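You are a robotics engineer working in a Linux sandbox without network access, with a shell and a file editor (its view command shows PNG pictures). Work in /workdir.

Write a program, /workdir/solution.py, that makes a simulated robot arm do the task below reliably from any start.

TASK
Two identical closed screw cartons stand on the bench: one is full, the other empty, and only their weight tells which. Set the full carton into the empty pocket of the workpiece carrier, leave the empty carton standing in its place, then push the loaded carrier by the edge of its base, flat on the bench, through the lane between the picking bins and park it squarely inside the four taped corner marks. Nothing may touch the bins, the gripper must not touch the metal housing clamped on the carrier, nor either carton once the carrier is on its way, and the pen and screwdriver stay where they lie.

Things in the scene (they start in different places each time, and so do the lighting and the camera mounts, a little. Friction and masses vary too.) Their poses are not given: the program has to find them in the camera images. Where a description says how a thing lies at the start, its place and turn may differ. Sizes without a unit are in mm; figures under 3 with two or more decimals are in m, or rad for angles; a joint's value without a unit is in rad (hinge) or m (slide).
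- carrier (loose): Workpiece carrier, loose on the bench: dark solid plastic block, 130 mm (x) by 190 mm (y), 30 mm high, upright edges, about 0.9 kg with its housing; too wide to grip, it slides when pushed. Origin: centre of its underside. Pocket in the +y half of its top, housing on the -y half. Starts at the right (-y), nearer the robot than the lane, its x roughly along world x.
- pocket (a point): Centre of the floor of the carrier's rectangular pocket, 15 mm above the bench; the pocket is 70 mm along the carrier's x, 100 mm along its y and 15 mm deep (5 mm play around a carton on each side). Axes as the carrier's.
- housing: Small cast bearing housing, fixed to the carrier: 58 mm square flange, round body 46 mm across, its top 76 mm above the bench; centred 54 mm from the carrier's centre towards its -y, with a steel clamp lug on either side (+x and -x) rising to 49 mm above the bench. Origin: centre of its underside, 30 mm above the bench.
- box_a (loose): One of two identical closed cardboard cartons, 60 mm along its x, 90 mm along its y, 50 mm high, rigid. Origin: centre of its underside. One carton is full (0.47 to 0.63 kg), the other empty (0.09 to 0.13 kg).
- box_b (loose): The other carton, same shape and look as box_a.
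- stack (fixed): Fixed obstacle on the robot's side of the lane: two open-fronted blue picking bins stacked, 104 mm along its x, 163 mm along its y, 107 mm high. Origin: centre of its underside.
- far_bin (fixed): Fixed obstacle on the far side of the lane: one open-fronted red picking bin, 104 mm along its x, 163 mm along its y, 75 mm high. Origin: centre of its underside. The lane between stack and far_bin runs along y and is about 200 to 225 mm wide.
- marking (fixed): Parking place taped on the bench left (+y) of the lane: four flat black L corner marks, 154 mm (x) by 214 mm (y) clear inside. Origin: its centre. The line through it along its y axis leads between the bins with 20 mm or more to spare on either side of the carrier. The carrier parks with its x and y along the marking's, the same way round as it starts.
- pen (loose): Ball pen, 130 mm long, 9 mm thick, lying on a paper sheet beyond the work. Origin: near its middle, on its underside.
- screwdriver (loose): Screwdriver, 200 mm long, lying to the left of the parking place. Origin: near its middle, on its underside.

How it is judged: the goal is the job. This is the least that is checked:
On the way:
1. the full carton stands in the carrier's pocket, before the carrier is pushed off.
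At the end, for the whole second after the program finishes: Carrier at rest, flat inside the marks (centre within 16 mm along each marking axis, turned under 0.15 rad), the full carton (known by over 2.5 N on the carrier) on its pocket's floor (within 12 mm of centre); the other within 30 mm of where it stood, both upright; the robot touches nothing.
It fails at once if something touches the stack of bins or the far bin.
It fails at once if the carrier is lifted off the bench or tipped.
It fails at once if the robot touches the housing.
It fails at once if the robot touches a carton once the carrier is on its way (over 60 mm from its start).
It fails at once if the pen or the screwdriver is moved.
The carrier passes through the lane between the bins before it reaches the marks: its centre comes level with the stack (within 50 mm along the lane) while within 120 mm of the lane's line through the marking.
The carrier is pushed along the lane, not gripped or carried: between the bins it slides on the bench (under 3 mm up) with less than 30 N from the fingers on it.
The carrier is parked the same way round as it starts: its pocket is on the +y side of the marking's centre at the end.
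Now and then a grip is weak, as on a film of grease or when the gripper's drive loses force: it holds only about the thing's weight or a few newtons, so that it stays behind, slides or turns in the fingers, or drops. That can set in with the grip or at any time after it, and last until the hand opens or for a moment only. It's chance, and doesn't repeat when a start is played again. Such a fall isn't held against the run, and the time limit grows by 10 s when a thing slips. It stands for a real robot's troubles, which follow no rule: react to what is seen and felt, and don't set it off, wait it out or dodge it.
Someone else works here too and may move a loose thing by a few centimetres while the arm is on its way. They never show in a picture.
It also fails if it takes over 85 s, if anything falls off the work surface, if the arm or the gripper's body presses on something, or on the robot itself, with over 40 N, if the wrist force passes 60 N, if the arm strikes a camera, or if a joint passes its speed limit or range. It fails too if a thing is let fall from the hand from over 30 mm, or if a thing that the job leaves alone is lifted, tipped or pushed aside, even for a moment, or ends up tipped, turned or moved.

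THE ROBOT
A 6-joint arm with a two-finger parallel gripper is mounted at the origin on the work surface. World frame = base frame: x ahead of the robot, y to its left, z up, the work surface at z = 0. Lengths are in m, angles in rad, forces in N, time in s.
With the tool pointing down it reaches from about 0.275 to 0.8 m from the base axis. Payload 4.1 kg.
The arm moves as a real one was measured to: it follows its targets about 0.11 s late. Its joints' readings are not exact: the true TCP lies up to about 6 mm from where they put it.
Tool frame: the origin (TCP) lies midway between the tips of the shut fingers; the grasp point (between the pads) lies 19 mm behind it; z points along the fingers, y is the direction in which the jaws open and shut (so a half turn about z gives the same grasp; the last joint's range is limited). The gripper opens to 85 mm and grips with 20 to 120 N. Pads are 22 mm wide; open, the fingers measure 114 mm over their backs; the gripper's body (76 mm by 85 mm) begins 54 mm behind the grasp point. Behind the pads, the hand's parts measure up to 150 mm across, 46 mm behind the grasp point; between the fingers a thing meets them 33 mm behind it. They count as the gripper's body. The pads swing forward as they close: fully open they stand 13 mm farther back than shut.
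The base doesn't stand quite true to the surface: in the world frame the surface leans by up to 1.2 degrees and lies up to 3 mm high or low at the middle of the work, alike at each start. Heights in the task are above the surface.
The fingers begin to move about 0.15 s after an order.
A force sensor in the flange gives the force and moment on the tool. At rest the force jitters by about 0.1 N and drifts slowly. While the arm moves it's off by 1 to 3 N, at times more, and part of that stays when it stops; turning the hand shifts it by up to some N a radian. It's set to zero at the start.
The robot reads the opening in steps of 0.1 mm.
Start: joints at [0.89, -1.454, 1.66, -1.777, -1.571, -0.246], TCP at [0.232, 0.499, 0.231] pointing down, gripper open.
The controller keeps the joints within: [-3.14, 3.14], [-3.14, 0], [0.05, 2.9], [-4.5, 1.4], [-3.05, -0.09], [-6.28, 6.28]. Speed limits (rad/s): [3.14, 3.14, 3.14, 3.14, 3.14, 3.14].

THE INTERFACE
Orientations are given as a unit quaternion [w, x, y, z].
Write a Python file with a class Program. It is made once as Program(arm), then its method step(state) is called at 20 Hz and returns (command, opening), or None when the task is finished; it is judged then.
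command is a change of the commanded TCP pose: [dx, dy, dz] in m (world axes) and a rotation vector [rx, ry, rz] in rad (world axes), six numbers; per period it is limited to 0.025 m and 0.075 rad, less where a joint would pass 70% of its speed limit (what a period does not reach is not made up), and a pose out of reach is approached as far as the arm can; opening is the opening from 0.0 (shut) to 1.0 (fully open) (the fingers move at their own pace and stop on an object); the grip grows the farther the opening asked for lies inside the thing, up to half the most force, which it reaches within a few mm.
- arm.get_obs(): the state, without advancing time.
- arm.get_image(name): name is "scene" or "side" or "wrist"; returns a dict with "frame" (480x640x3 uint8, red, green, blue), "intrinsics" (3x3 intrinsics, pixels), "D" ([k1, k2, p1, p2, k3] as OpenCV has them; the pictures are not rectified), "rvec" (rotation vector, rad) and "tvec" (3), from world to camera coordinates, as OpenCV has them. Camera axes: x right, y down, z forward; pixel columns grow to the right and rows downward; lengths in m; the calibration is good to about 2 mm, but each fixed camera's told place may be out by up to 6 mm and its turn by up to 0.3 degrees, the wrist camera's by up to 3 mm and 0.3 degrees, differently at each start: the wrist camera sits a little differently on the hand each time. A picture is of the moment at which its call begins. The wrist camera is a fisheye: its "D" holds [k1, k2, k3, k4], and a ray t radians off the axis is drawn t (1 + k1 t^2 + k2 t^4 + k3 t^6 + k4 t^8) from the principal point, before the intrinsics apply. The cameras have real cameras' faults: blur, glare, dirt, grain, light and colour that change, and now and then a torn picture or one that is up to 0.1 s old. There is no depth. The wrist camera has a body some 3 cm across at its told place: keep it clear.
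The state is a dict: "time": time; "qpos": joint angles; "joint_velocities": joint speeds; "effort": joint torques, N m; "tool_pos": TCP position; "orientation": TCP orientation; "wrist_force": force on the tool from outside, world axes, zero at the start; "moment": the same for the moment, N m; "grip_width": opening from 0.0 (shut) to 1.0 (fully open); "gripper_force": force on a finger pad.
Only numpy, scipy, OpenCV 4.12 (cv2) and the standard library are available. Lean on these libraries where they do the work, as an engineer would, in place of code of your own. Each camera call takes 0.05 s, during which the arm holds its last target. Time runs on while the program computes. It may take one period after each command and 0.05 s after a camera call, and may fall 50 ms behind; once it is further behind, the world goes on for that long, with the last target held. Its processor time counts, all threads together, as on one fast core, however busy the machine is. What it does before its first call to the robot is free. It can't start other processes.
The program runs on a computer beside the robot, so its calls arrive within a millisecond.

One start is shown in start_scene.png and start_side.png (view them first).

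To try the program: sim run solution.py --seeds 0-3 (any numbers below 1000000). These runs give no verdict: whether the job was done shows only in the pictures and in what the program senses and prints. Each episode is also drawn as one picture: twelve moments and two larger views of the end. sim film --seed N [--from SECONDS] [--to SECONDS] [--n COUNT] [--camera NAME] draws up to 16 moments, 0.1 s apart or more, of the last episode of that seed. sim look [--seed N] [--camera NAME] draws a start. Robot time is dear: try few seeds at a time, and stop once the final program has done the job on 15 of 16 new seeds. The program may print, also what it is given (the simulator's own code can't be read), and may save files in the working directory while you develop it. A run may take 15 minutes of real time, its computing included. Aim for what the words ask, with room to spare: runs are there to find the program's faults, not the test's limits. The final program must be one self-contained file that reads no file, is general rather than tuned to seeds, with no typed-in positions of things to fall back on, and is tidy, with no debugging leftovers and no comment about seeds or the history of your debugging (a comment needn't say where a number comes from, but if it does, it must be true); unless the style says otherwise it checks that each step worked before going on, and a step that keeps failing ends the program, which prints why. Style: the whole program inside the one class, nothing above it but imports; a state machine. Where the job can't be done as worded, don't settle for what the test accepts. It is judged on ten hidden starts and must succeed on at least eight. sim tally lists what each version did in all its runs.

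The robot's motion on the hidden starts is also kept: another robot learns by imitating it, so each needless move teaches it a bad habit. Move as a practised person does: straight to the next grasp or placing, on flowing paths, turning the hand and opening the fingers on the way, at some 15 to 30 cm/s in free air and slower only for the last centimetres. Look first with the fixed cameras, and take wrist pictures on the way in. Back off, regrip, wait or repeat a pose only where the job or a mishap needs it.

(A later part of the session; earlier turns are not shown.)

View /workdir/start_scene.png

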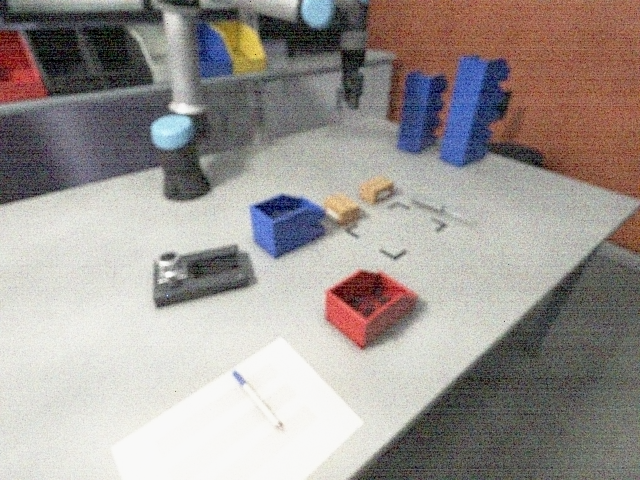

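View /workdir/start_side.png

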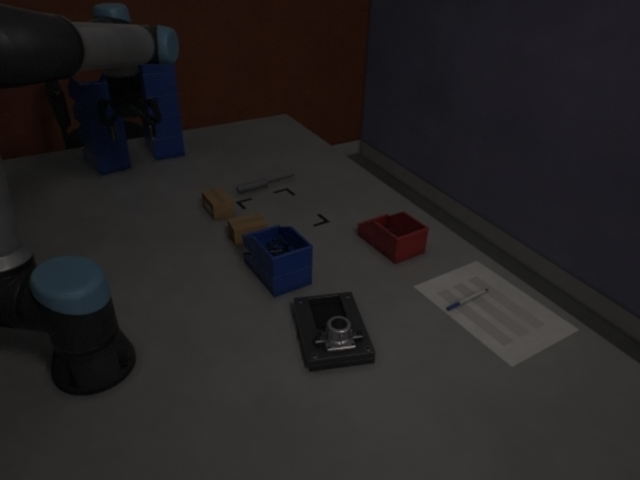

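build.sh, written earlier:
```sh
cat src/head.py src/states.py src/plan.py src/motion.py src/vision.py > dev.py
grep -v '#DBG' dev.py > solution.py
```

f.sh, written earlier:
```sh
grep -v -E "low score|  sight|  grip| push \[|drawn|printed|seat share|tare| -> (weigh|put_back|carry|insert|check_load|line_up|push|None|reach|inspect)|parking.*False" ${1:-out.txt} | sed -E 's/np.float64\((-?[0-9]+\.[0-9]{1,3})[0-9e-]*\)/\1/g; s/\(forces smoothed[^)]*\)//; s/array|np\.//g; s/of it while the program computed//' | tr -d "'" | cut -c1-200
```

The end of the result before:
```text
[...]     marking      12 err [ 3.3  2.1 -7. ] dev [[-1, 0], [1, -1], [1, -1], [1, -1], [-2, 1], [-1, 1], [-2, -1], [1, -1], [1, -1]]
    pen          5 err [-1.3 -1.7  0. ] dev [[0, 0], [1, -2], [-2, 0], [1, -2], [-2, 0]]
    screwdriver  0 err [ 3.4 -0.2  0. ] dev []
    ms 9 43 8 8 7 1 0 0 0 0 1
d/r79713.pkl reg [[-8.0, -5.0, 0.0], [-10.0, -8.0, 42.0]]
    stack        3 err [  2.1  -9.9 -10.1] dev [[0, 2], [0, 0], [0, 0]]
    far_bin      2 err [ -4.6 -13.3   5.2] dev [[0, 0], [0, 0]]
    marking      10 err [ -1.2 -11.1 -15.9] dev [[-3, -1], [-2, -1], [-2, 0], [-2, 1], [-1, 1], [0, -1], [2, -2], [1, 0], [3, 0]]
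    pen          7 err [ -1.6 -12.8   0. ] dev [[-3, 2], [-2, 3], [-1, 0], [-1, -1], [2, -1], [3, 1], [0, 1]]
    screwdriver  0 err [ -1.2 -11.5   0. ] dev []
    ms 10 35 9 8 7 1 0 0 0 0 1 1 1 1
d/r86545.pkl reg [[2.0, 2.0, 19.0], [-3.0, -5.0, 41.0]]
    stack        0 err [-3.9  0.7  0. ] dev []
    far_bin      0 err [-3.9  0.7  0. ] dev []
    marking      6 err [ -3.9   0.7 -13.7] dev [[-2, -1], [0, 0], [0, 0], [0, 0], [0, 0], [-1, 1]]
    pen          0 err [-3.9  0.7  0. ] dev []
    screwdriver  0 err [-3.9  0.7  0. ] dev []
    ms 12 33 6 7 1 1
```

```bash
cd /workdir && sh build.sh; wc -l solution.py; cat src/head.py src/states.py
```

```bash
cd /workdir && cat src/plan.py src/motion.py
```

```bash
cd /workdir && cat src/vision.py; cat build.sh f.sh; sim tally | tail -30
```

```text
1284 solution.py
from collections import Counter, deque
from itertools import pairwise, product
from types import SimpleNamespace

import cv2
import numpy as np
from scipy.spatial.transform import Rotation


class Program:
    """Finds the full carton by weight, sets it into the carrier and pushes the carrier to its parking place.

    A state machine: each state is a generator that yields once per period and returns the next state.

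        survey -> reach -> weigh -> carry -> insert -> check_load -> line_up -> push -> inspect
        weigh -> put_back -> reach     it was the empty carton
        push -> line_up                a side push has brought the carrier before the lane
        set_down, recover -> reach     the carton slid in the fingers, or fell
        relocate                       the wrist camera did not find a thing where it was

    All poses are in the bench frame. A thing's pose is (x, y, yaw); the hand's is
    (x, y, yaw, z, tilt), with yaw pointing to the wrist camera's side of the hand.
    """

    # The bench plane (slope in x, slope in y, height), as the fingertips feel it and as the fixed cameras see it.
    BENCH_FELT = (0.0262, -0.0046, -0.0071)
    BENCH_SEEN = (0.021, -0.004, -0.010)

    STROKE = 0.085
    POCKET_Y = 0.037
    POCKET_FLOOR = 0.015
    CARTON, CARRIER, BIN, PEN = (0.045, 0.03), (0.065, 0.095), (0.052, 0.0815), (0.067, 0.012)  # half sizes
    BIN_STEPS = ((0.03, 0.052, 0), (0.055, 0.052, 0.009), (0.0815, 0.049, 0.022))  # sloping front: y, half width, drop
    MIN_SCORE = {"stack": 0.15, "far_bin": 0.1, "carrier": 0.2, "carton": 0.08, "marking": 0.05, "screwdriver": 0.1}

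    PERIOD = 0.05
    FAST, NEAR, SLOW, PUSH = 0.27, 0.15, 0.06, 0.11  # m/s
    TURN_RATE = 0.95  # rad/s
    SQUEEZE = 0.55  # opening asked for while holding a carton
    PUSH_OPENING = 0.72  # the knuckles then stay within the carrier's width
    CARRY_HEIGHT = 0.062  # of the carton's underside
    FULL_WEIGHT = 4.0  # N; a carton that weighs less is compared with the other
    MAX_SHIFT = 0.028  # the most that an empty carton in the parking place is moved aside
    MAX_VISITS = {"survey": 3, "reach": 9, "carry": 6, "insert": 4, "relocate": 3, "line_up": 7}

    def __init__(self, arm):
        cv2.setNumThreads(1)
        self.arm = arm
        self.models = self.build_models()
        self.bench = self.plane(*self.BENCH_FELT)
        window = np.hanning(16)[1:-1]
        self.window = window / window.sum()

        self.obs = arm.get_obs()
        self.sent = self.hand()
        self.lead = self.unframe(self.sent)
        self.trail = deque([self.lead] * len(self.window), maxlen=len(self.window))
        self.route = deque()
        self.pace = 2
        self.opening = 1.0
        self.forces = deque(maxlen=4)
        self.last_picture = -np.inf

        self.mount = None  # pose of the hand in the wrist camera's frame
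        self.poses = {}
        self.surveyed = {}  # the things that stay put, as the fixed cameras see them
        self.sightings = {}  # and as the wrist camera has seen them since
        self.stood = {}  # where each carton stood before it was first gripped
        self.weights = {}
        self.full = None
        self.carton = None  # the one being worked on
        self.rest = None  # height of its underside after a fall on or by the carrier
        self.grasp = None
        self.grip = self.first_grip = None  # its pose in the hand, as the wrist camera sees it
        self.camera_lift = 0.0  # how much too high the wrist camera sees things
        self.loaded = self.hand_is_low = False
        self.sought = self.resume = self.plan = None
        self.parking_offset = np.zeros(2)
        self.visits = Counter(survey=1)
        self.state = "survey"
        self.action = self.survey()
        self.rec = []; self.shots = []  #DBG

    def step(self, state):
        self.obs = state
        self.forces.append(np.array(state["wrist_force"]))
        self.rec.append((self.state, state, self.lead.copy(), self.opening))  #DBG
        while True:
            try:
                next(self.action)
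                return self.advance(), self.opening
            except StopIteration as end:
                self.state = end.value
            self.log("->", self.state)  #DBG
            self.visits[self.state] += 1
            if self.visits[self.state] > self.MAX_VISITS.get(self.state, np.inf):
                self.state = self.give_up(f"the step '{self.state}' keeps failing")
            if self.state is None:
                self.dump()  #DBG
                return None
            self.action = getattr(self, self.state)()

    @staticmethod
    def give_up(reason):
        print(f"Stopped: {reason}.")

    def log(self, *a):  #DBG
        print("%.2f" % self.obs["time"], *[np.round(x, 4).tolist() if isinstance(x, (np.ndarray, float)) else x for x in a])  #DBG
    #DBG
    def dump(self):  #DBG
        import pickle  #DBG
        name = "/workdir/d/r%05d.pkl" % (abs(self.shots[0][2]["tvec"][0]) * 1e7 % 1e5)  #DBG
        for s in self.shots: s[2]["frame"] = cv2.imencode(".jpg", s[2]["frame"], [1, 96, cv2.IMWRITE_JPEG_SAMPLING_FACTOR, cv2.IMWRITE_JPEG_SAMPLING_FACTOR_444])[1]  #DBG
        pickle.dump(dict(rec=self.rec, shots=self.shots, poses=self.poses), open(name, "wb")); print(name)  #DBG
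    #DBG
    # -------------------------------------------------------------- states

    def survey(self):
        """Find everything with the two fixed cameras, and choose the carton to weigh first."""
        views = [self.picture("scene"), self.picture("side")]
        self.picture("wrist")  # taken at rest, it gives the camera's place on the hand
        self.poses, solids = {}, []
        for name, low, high, yaws in (
                ("stack", (0.25, -0.25), (0.65, 0.35), np.arange(-0.3, 0.31, 0.075)),
                ("far_bin", (0.55, -0.25), (0.95, 0.35), np.arange(-0.3, 0.31, 0.075)),
                ("carrier", (0.2, -0.5), (0.7, 0.05), np.arange(-0.9, 0.91, 0.09)),
                ("box_a", (0.2, 0.05), (0.7, 0.65), np.arange(0, np.pi, 0.16)),
                ("box_b", (0.2, 0.05), (0.7, 0.65), np.arange(0, np.pi, 0.16)),
                ("marking", (-0.07, 0.1), (0.07, 0.35), np.arange(-0.12, 0.13, 0.04))):
            if name == "marking":  # sought beyond the lane
                lane = (self.poses["stack"] + self.poses["far_bin"]) / 2
                low, high, yaws = lane[:2] + low, lane[:2] + high, lane[2] + yaws
            avoid = [self.poses["box_a"]] if name == "box_b" else []
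            pose = self.locate(self.kind(name), views, np.array(low), np.array(high), yaws, solids, avoid)
            if pose is None:
                print(f"The {name} was not found.")
                yield
                return "survey"
            self.poses[name] = pose
            solids += self.solids(self.kind(name), self.frame(*pose))
            if name == "far_bin":
                self.register(views)
        far_bin = self.poses["far_bin"][:2]
        pen = self.find_pen(views, solids, far_bin - (0.17, 0.55), far_bin + (0.08, -0.095), 0.1)
        for name, pose in (("pen", pen), ("screwdriver", self.find_screwdriver(views, solids))):
            if pose is not None:
                self.poses[name] = pose
        self.surveyed = {name: pose for name, pose in self.poses.items() if name not in ("carrier", "box_a", "box_b")}
        self.sightings = {name: [] for name in self.surveyed}
        self.carton = min(("box_a", "box_b"), key=self.weighing_rank)
        self.log("PARK", [round(float(self.parking_room(self.poses[n], self.CARTON)), 3) for n in ("box_a", "box_b")], self.carton, "tool", [round(float(self.parking_room(p, h)), 3) for p, h, _ in self.screwdriver()])  #DBG
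        return "reach"

    def weighing_rank(self, name):
        """The nearer carton comes first; but one in the carrier's way must be handled, a hemmed-in one perhaps not."""
        return (np.linalg.norm(self.poses[name][:2] - self.lead[:2])
                + 50 * min(self.parking_room(self.poses[name], self.CARTON) - 0.012, 0)
                + 30 * max(0.008 - self.plan_grasp(name).room, 0))

    def reach(self):
        """Bring the open hand down around the carton."""
        name = self.carton
        placing = self.nearest_yaw(self.pocket()[2])
        yaws = self.nearest_yaw(self.poses[name][2], np.pi) + np.array([0, -np.pi, np.pi])
        yaw = min(yaws, key=lambda a: abs(a - self.lead[2]) + 0.6 * abs(a - placing))
        self.poses[name] = np.array([*self.poses[name][:2], yaw])

        def aim():
            self.grasp = self.plan_grasp(name)
            self.opening = min(self.opening, self.grasp.opening) if self.lead[3] < 0.08 else self.grasp.opening
            return np.array([*self.compose(self.poses[name], (self.grasp.along, 0, 0)), self.grasp.height, 0])

        way = np.linspace(self.lead[:3], self.poses[name], 8)
        clear = 0.115 if self.lane_room(way, (0.05, 0.05)).min() < 0.015 or self.rest is not None else 0.085
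        lead_in = [(self.at_height(self.lead, clear), self.FAST)] if self.lead[3] < clear else []
        found, mishap = yield from self.home_in(name, aim, lead_in, (0.09, 0.05), np.pi / 2)
        if mishap:
            return mishap
        if self.rest is not None and self.seated(found.T):
            return "check_load"
        goal = aim()
        self.log("grasp", vars(self.grasp))  #DBG
        if self.grasp.room < 0:
            return self.give_up("the hand has no room beside the carton")
        self.stood.setdefault(name, self.poses[name])
        self.opening = self.grasp.opening
        self.go((self.at_height(goal, goal[3] + 0.015), self.NEAR), (goal, self.SLOW))
        idle = self.force()
        while not self.arrived(0.003):
            yield
            if self.forces[-1][2] - idle[2] > 10:
                self.halt(0.004)
                return "reach"
        return "weigh"

    def weigh(self):
        """Grip the carton and, unless it is known to be the full one, raise it a little and feel its weight."""
        self.opening = self.SQUEEZE
        free = [self.forces[-1][2]]  # readings before the fingers reach the carton
        for _ in range(18):
            yield
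            if self.obs["gripper_force"] > 10 and self.holding():
                break
            if self.obs["gripper_force"] < 0.5 and self.obs["grip_width"] > 0.75:
                free.append(self.forces[-1][2])
        tare = np.median(free[-4:])
        self.log("tare", np.array(free), self.obs["grip_width"])  #DBG
        stand, grip = self.lead, None
        self.grip = self.frame(x=-self.grasp.along, z=(self.rest or 0) - stand[3])
        for _ in range(3):
            grip = self.sight_grip((yield from self.tick()))
            if grip is not None:
                break
        if grip is None or not self.holding():
            return "recover"
        self.grip = self.first_grip = grip
        if self.rest is None:
            self.camera_lift = grip[2, 3] + stand[3]
        if self.carton == self.full:
            return "carry"
        self.go((self.at_height(stand, stand[3] + 0.012), self.SLOW))
        yield from self.settle(0.0015)
        yield from self.wait(2)
        for _ in range(3):
            view = yield from self.tick()
            slip = self.watch_grip(view)
            if slip is not None:
                break
        self.note_surroundings(view)
        yield
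        if not self.holding():
            return "recover"
        if slip is None or slip > 0.003:
            return "set_down"
        weight = self.weights[self.carton] = tare - self.force()[2]
        self.log("WEIGHT", self.carton, weight)  #DBG
        other = self.other_carton()
        if weight < min(self.FULL_WEIGHT, self.weights.get(other, np.inf) + 1.5):
            return "put_back"
        self.full = self.carton
        if other not in self.weights and self.plan_parking(other, in_hand=False).room < 0.004:
            return "put_back"  # the empty one has to make room first
        return "carry"

    def put_back(self):
        """Stand the carton down again: in its place, or just aside if it is the empty one and blocks the parking."""
        name = self.carton
        parking = self.plan_parking(name, in_hand=name != self.full)
        self.log("parking", vars(parking), parking.pose - self.poses[name])  #DBG
        down = self.at_height(self.lead, self.grasp.height + 0.001)
        if parking.moved and parking.room >= 0:
            shift = np.linalg.norm(parking.pose[:2] - self.stood[name][:2])
            print(f"The empty carton blocks the parking place: setting it down {1000 * shift:.0f} mm aside, "
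                  f"turned by {parking.pose[2] - self.poses[name][2]:.1f} rad.")
            self.poses[name] = parking.pose
            down[:3] = self.compose(parking.pose, (self.grasp.along, 0, 0))
            self.go((self.at_height(down, self.lead[3] - 0.003), self.NEAR))
            while self.route:
                yield
            if not self.holding():
                return "recover"
            slip = self.watch_grip((yield from self.tick()))
            if slip is None or slip > 0.003:
                return "set_down"
        self.go((down, self.SLOW))
        yield from self.settle(0.002)
        yield from self.let_go(0.84 if parking.moved else self.grasp.opening)
        if name != self.full and parking.room < 0:
            return self.give_up("the empty carton stands so far inside the parking place that the carrier "
                                "can't be parked unless the carton leaves its place")
        self.carton = self.other_carton()
        return "reach"

    def carry(self):
        """Take the full carton through the lane, low, to just above the pocket."""
        def aim():
            return self.holding_at(self.pocket(), self.POCKET_FLOOR)

        self.rest = None
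        over = self.holding_at(self.pocket(), self.CARRY_HEIGHT)
        path = self.carry_path(self.lead[:2], over[:2])
        run = np.cumsum(np.linalg.norm(np.diff(path, axis=0, prepend=path[:1]), axis=1))
        yaws = np.interp(run, (0, 0.8 * run[-1] + 1e-6), (self.lead[2], over[2]))
        lead_in = [((*point, yaw, *over[3:]), self.FAST) for point, yaw in zip(path[:-1], yaws)]
        rise = self.CARRY_HEIGHT - self.POCKET_FLOOR
        _, mishap = yield from self.home_in("carrier", aim, lead_in, (rise, rise - 0.018))
        return mishap or "insert"

    def insert(self):
        """Lower the carton into the pocket until the floor takes its weight, and let go."""
        goal = self.holding_at(self.pocket(), self.POCKET_FLOOR)
        short = yield from self.lower(goal)
        self.log("touch", short, self.forces[-1])  #DBG
        if self.holding() and short > 0.007:
            self.go((self.at_height(self.lead, self.lead[3] + 0.02), self.NEAR))
            yield from self.settle(0.005)
            self.watch_grip((yield from self.tick()))
            return "carry"
        yield from self.let_go(0.92)
        return "check_load"

    def check_load(self):
        """On the way up, see that the carton stands on the pocket's floor, and plan the pushing."""
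        self.go((self.at_height(self.lead, max(0.085, self.lead[3])), self.FAST))
        self.poses[self.carton] = self.pocket()
        seat = self.frame(*self.pocket(), self.POCKET_FLOOR + self.camera_lift)
        for _ in range(3):
            yield
            view = yield from self.tick()
            found = self.fit("carton", view, self.fit("carton", view, seat, reach=20).T, free=range(6), reach=8)
            self.log("seat share", found.share)  #DBG
            if found.share > 0.65 and self.seated(found.T):
                break
        else:
            return "recover"
        self.loaded = True
        yield
        parking = self.plan_parking(self.other_carton(), in_hand=False)
        self.log("parking", vars(parking))  #DBG
        if parking.room < -0.003:
            return self.give_up("the empty carton stands in the parking place")
        if parking.tool_room < -0.004 and self.sightings.get("screwdriver"):
            return self.give_up("the screwdriver lies in the parking place and must not be moved")
        self.parking_offset = parking.offset
        self.plan = self.plan_push(0.15)
        return "line_up"

    def set_down(self):
        """The carton has slid in the fingers: stand it on the bench, to grip it afresh."""
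        print("The carton slides in the fingers: setting it down.")
        goal = self.holding_at(self.held_pose(), 0)
        yield from self.lower(goal)
        return "recover"

    def recover(self):
        """The carton is not, or not properly, in the hand: open it, and look for the carton where it was last."""
        print("The carton has to be gripped again.")
        if self.grip is not None:
            self.poses[self.carton] = self.held_pose(self.hand())
        self.route.clear()
        yield from self.let_go(0.86)
        by_carrier = self.gap(self.poses[self.carton], self.CARTON, self.poses["carrier"], self.CARRIER) < 0.04
        self.rest = 0.03 if by_carrier else None
        return "reach"

    def relocate(self):
        """Search the whole bench for a thing with the fixed cameras."""
        name, kind = self.sought, self.kind(self.sought)
        print(f"The {kind} is not seen where it was: looking for it.")
        yield from self.settle(0.003)
        views = [self.picture("scene"), self.picture("side")]
        yaws = np.arange(0, np.pi, 0.16) if kind == "carton" else np.arange(-0.9, 0.91, 0.09)
        pose = self.locate(kind, views, np.array([0.2, -0.5]), np.array([0.8, 0.65]), yaws,
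                           self.blockers(views[0], name), [self.poses[self.other_carton()]])
        if pose is not None:
            self.poses[name] = pose
        return self.resume

    def line_up(self):
        """Bring the fingertips down beside the edge to be pushed."""
        self.log("plan", {k: v for k, v in vars(self.plan).items() if k != "face"})  #DBG
        if self.plan.room < 0.003:
            return self.give_up("there is no safe way to push the carrier through the lane")

        def aim():
            if self.hand()[2, 3] > 0.075:
                self.opening = self.PUSH_OPENING
            return self.pusher(self.poses["carrier"], self.plan, 0.022)

        if self.hand_is_low:
            lead_in, heights = self.way_round(aim()), (0.012, 0.002)
        else:
            lead_in, heights = list(self.route), (0.075, 0.03)
        planned_for = self.poses["carrier"]
        _, mishap = yield from self.home_in("carrier", aim, lead_in, heights)
        if mishap:
            return mishap
        self.opening, self.hand_is_low = self.PUSH_OPENING, True
        if not self.agree(planned_for, self.poses["carrier"], 0.008):
            self.plan = self.plan_push(0.15)
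            return "line_up"
        self.go((aim(), self.NEAR))
        return "push"

    def push(self):
        """Push the carrier with both fingertips, steering it by what the wrist camera sees."""
        plan, start = self.plan, self.poses["carrier"]
        up_lane = plan.length == 0
        last = contact = self.pusher(start, plan)
        held = nominal = self.relative(contact[:3], start)  # the carrier as seen from the hand
        covered, blind, trouble, idle = 0.0, 0, None, self.force()
        self.route.append((contact, self.SLOW))
        while not self.arrived(0.002) and not trouble:
            while len(self.route) < 2:
                carrier = self.compose(last[:3], held)
                if up_lane:
                    left = self.parking_offset[1] - self.relative(self.poses["marking"], carrier)[1]
                    target = self.lane_target(carrier, plan.swerve)
                else:
                    left = plan.length - covered
                    target = self.slide(start, plan.face, plan.drift, plan.bend, covered + 0.06)
                if left < 0.001:
                    break
                stride = min(left, 0.008)
                after = self.slide(carrier, plan.face, *self.steer(carrier, target, plan.face, plan.offset), stride)
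                if self.lane_room(after, self.CARRIER) < min(0.003, self.lane_room(carrier, self.CARRIER)):
                    trouble = "the carrier is running out of room"
                    break
                last = np.array([*self.compose(after, self.relative(held, np.zeros(3))), *last[3:]])
                covered += stride
                self.route.append((last, self.PUSH if covered > 0.012 and left > 0.02 else self.SLOW))
            view = yield from self.tick(0.3)
            if np.linalg.norm(self.force() - idle) > 20:
                self.halt()
                trouble = "the carrier resists"
            if view is None:
                continue
            hand = self.unframe(view.hand)[:3]
            hand[2] = self.nearest_yaw(hand[2])
            if self.relative(contact[:3], hand)[0] < 0.004:
                continue
            self.poses["carrier"] = self.compose(hand, held)
            found = self.sight("carrier", view, 0.03 if blind else 0, 0.2)
            blind = 0 if found else blind + 1
            if found:
                self.poses["carrier"] = found.pose
                limit = np.array([0.002, 0.005, 0.04])
                held = held + np.clip(self.relative(hand, found.pose) - held, -limit, limit)
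                self.log("push", self.relative(self.poses["marking"], found.pose), "rel", held - nominal, "room", float(self.lane_room(found.pose, self.CARRIER)), self.force() - idle)  #DBG
            if up_lane:
                self.note_surroundings(view)
            if blind > 3 or np.any(np.abs(held - nominal) > (0.015, 0.015, 0.16)):
                trouble = "the carrier has strayed from the fingers"
        self.poses["carrier"] = self.compose(self.lead[:3], held)
        if up_lane and not trouble:
            return "inspect"
        if trouble:
            print(f"Lining up again: {trouble}.")
        self.go(((*self.compose(self.lead[:3], (-0.022, 0, 0)), self.lead[3] + 0.008, self.lead[4]), self.NEAR))
        yield
        self.plan = self.plan_push(0.3)
        return "line_up"

    def inspect(self):
        """Draw the hand back and up, and see that the carrier stands inside the marks."""
        back = self.compose(self.lead[:3], (-0.015, 0, 0))
        self.go(((*back, self.lead[3] + 0.005, self.lead[4]), self.NEAR), ((*back, 0.09, self.lead[4]), self.FAST))
        yield from self.settle(0.003)
        for _ in range(4):
            view = yield from self.tick()
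            carrier = self.sight("carrier", view, 0.02, 0.1)
            if carrier:
                self.poses["carrier"] = carrier.pose
                marking = self.sight("marking", view, 0) or self.sight("marking", view, 0.05, 0)
                if marking:
                    break
        else:
            return self.give_up("the carrier and the marks can't be seen together")
        self.poses["marking"] = marking.pose
        error = self.relative(marking.pose, carrier.pose)
        self.picture("scene"); self.picture("side")  #DBG
        if error[1] < self.parking_offset[1] - 0.006:
            self.plan, self.hand_is_low = self.plan_push(np.inf), False
            return "line_up"
        place = f"{1000 * error[0]:.0f} mm across, {1000 * error[1]:.0f} mm along and {error[2]:.2f} rad off centre"
        if np.any(np.abs(error) > (0.012, 0.012, 0.1)):
            return self.give_up(f"the carrier is not inside the marks: {place}")
        print(f"Done: the loaded carrier is parked, {place}.")
        return None

    # ------------------------------------------------- moves the states share

    def home_in(self, name, aim, lead_in, heights, turn=0.4):
        """Follow the lead-in, then come down towards a pose that depends on where a thing is, watching it on the way.

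        aim() gives that pose. heights, above it, are where the descent begins and where it waits until
        two pictures agree. Gives the last sighting, and the state to go to if something went wrong."""
        goal = aim()
        self.go(*lead_in, (self.at_height(goal, goal[3] + heights[0]), self.FAST),
                (self.at_height(goal, goal[3] + heights[1]), self.NEAR))
        previous, sure, waited = None, False, 0
        while self.route or not sure or np.linalg.norm(self.trail[4][:2] - goal[:2]) > 0.006:
            close = np.linalg.norm(self.hand()[:2, 3] - goal[:2]) < 0.13
            view = yield from self.tick(0.2 if close else 0.3)
            if self.grip is not None and not self.holding():
                return None, "recover"
            if view is None:
                continue
            if self.grip is not None and (self.watch_grip(view) or 0) > 0.004 and self.free_below():
                return None, "set_down"
            if not self.loaded:
                self.note_surroundings(view, thorough=not close)
            if not close:
                continue
            waited += not self.route
            if waited > 10:
                self.sought, self.resume = name, self.state
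                return None, "relocate"
            found = self.sight(name, view, 0.05 if waited < 3 else 0.08, turn if previous is None or waited else 0.3)
            if found is None:
                continue
            if name != "carrier":
                found.pose[2] = self.poses[name][2] + self.wrap(found.pose[2] - self.poses[name][2], np.pi)
            sure = previous is not None and self.agree(found.pose, previous.pose, 0.003)
            if previous is None or self.agree(found.pose, previous.pose, 0.008):
                self.poses[name] = found.pose
                if name == self.carton and self.rest is not None:
                    self.rest = max(found.T[2, 3] - self.camera_lift, 0)
            previous = found
            before, goal = goal, aim()
            for pose, _ in list(self.route)[-2:]:
                pose += goal - before
            if not self.route:
                self.go((self.at_height(goal, goal[3] + heights[1]), self.NEAR))
        return previous, None

    def lower(self, goal):
        """Come down on a pose, the last of it very slowly, until the held carton touches; gives the height left."""
        self.go((self.at_height(goal, min(self.lead[3], goal[3] + 0.025)), self.NEAR),
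                (self.at_height(goal, min(self.lead[3], goal[3] + 0.002)), 0.04),
                (self.at_height(goal, goal[3] - 0.005), 0.008))
        while self.holding() and not self.arrived():
            hanging = self.force()[2]
            yield
            if self.forces[-1][2] - hanging > (3 if self.hand()[2, 3] < goal[3] + 0.005 else 5):
                break
        self.halt(0.0003)
        return self.lead[3] - goal[3]

    def let_go(self, opening):
        self.opening, self.grip = opening, None
        for _ in range(15):
            yield
            if self.obs["grip_width"] > 0.78:
                break

    def held_pose(self, hand=None):
        """Planar pose of the held carton, by default for the hand at the lead point."""
        return self.unframe((self.frame(*self.lead) if hand is None else hand) @ self.grip)[:3]

    def holding_at(self, pose, height):
        """Hand pose that puts the held carton level at a planar pose and height."""
        hand = self.unframe(self.frame(*pose, height + self.camera_lift) @ np.linalg.inv(self.grip))
        hand[2] = self.nearest_yaw(hand[2])
        return hand

    def free_below(self):
        """Whether the held carton can be set down and gripped again right where it is."""
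        pose = self.held_pose()
        return (min(self.gap(pose, self.CARTON, at, half) for at, half, _ in self.obstacles(self.carton)) > 0.015
                and self.hand_room(pose, 0.019, 0.86, self.carton) > 0.012)

    def way_round(self, goal):
        """Legs that back the hand off one edge of the carrier and swing it round to another."""
        carrier = self.poses["carrier"]
        offset = self.relative((*carrier[:2], self.lead[2]), self.lead[:3])[1]
        legs = []
        for share in np.linspace(0, 1, 9)[:-1]:
            _, _, yaw, _, tilt = self.lead + share * (goal - self.lead)
            extent = np.abs([np.cos(yaw - carrier[2]), np.sin(yaw - carrier[2])]) @ self.CARRIER
            pose = self.compose((*carrier[:2], yaw), (-extent - 0.034, offset + share * (self.plan.offset - offset), 0))
            legs.append(((*pose, goal[3] + 0.012, tilt), self.FAST))
        return legs
```

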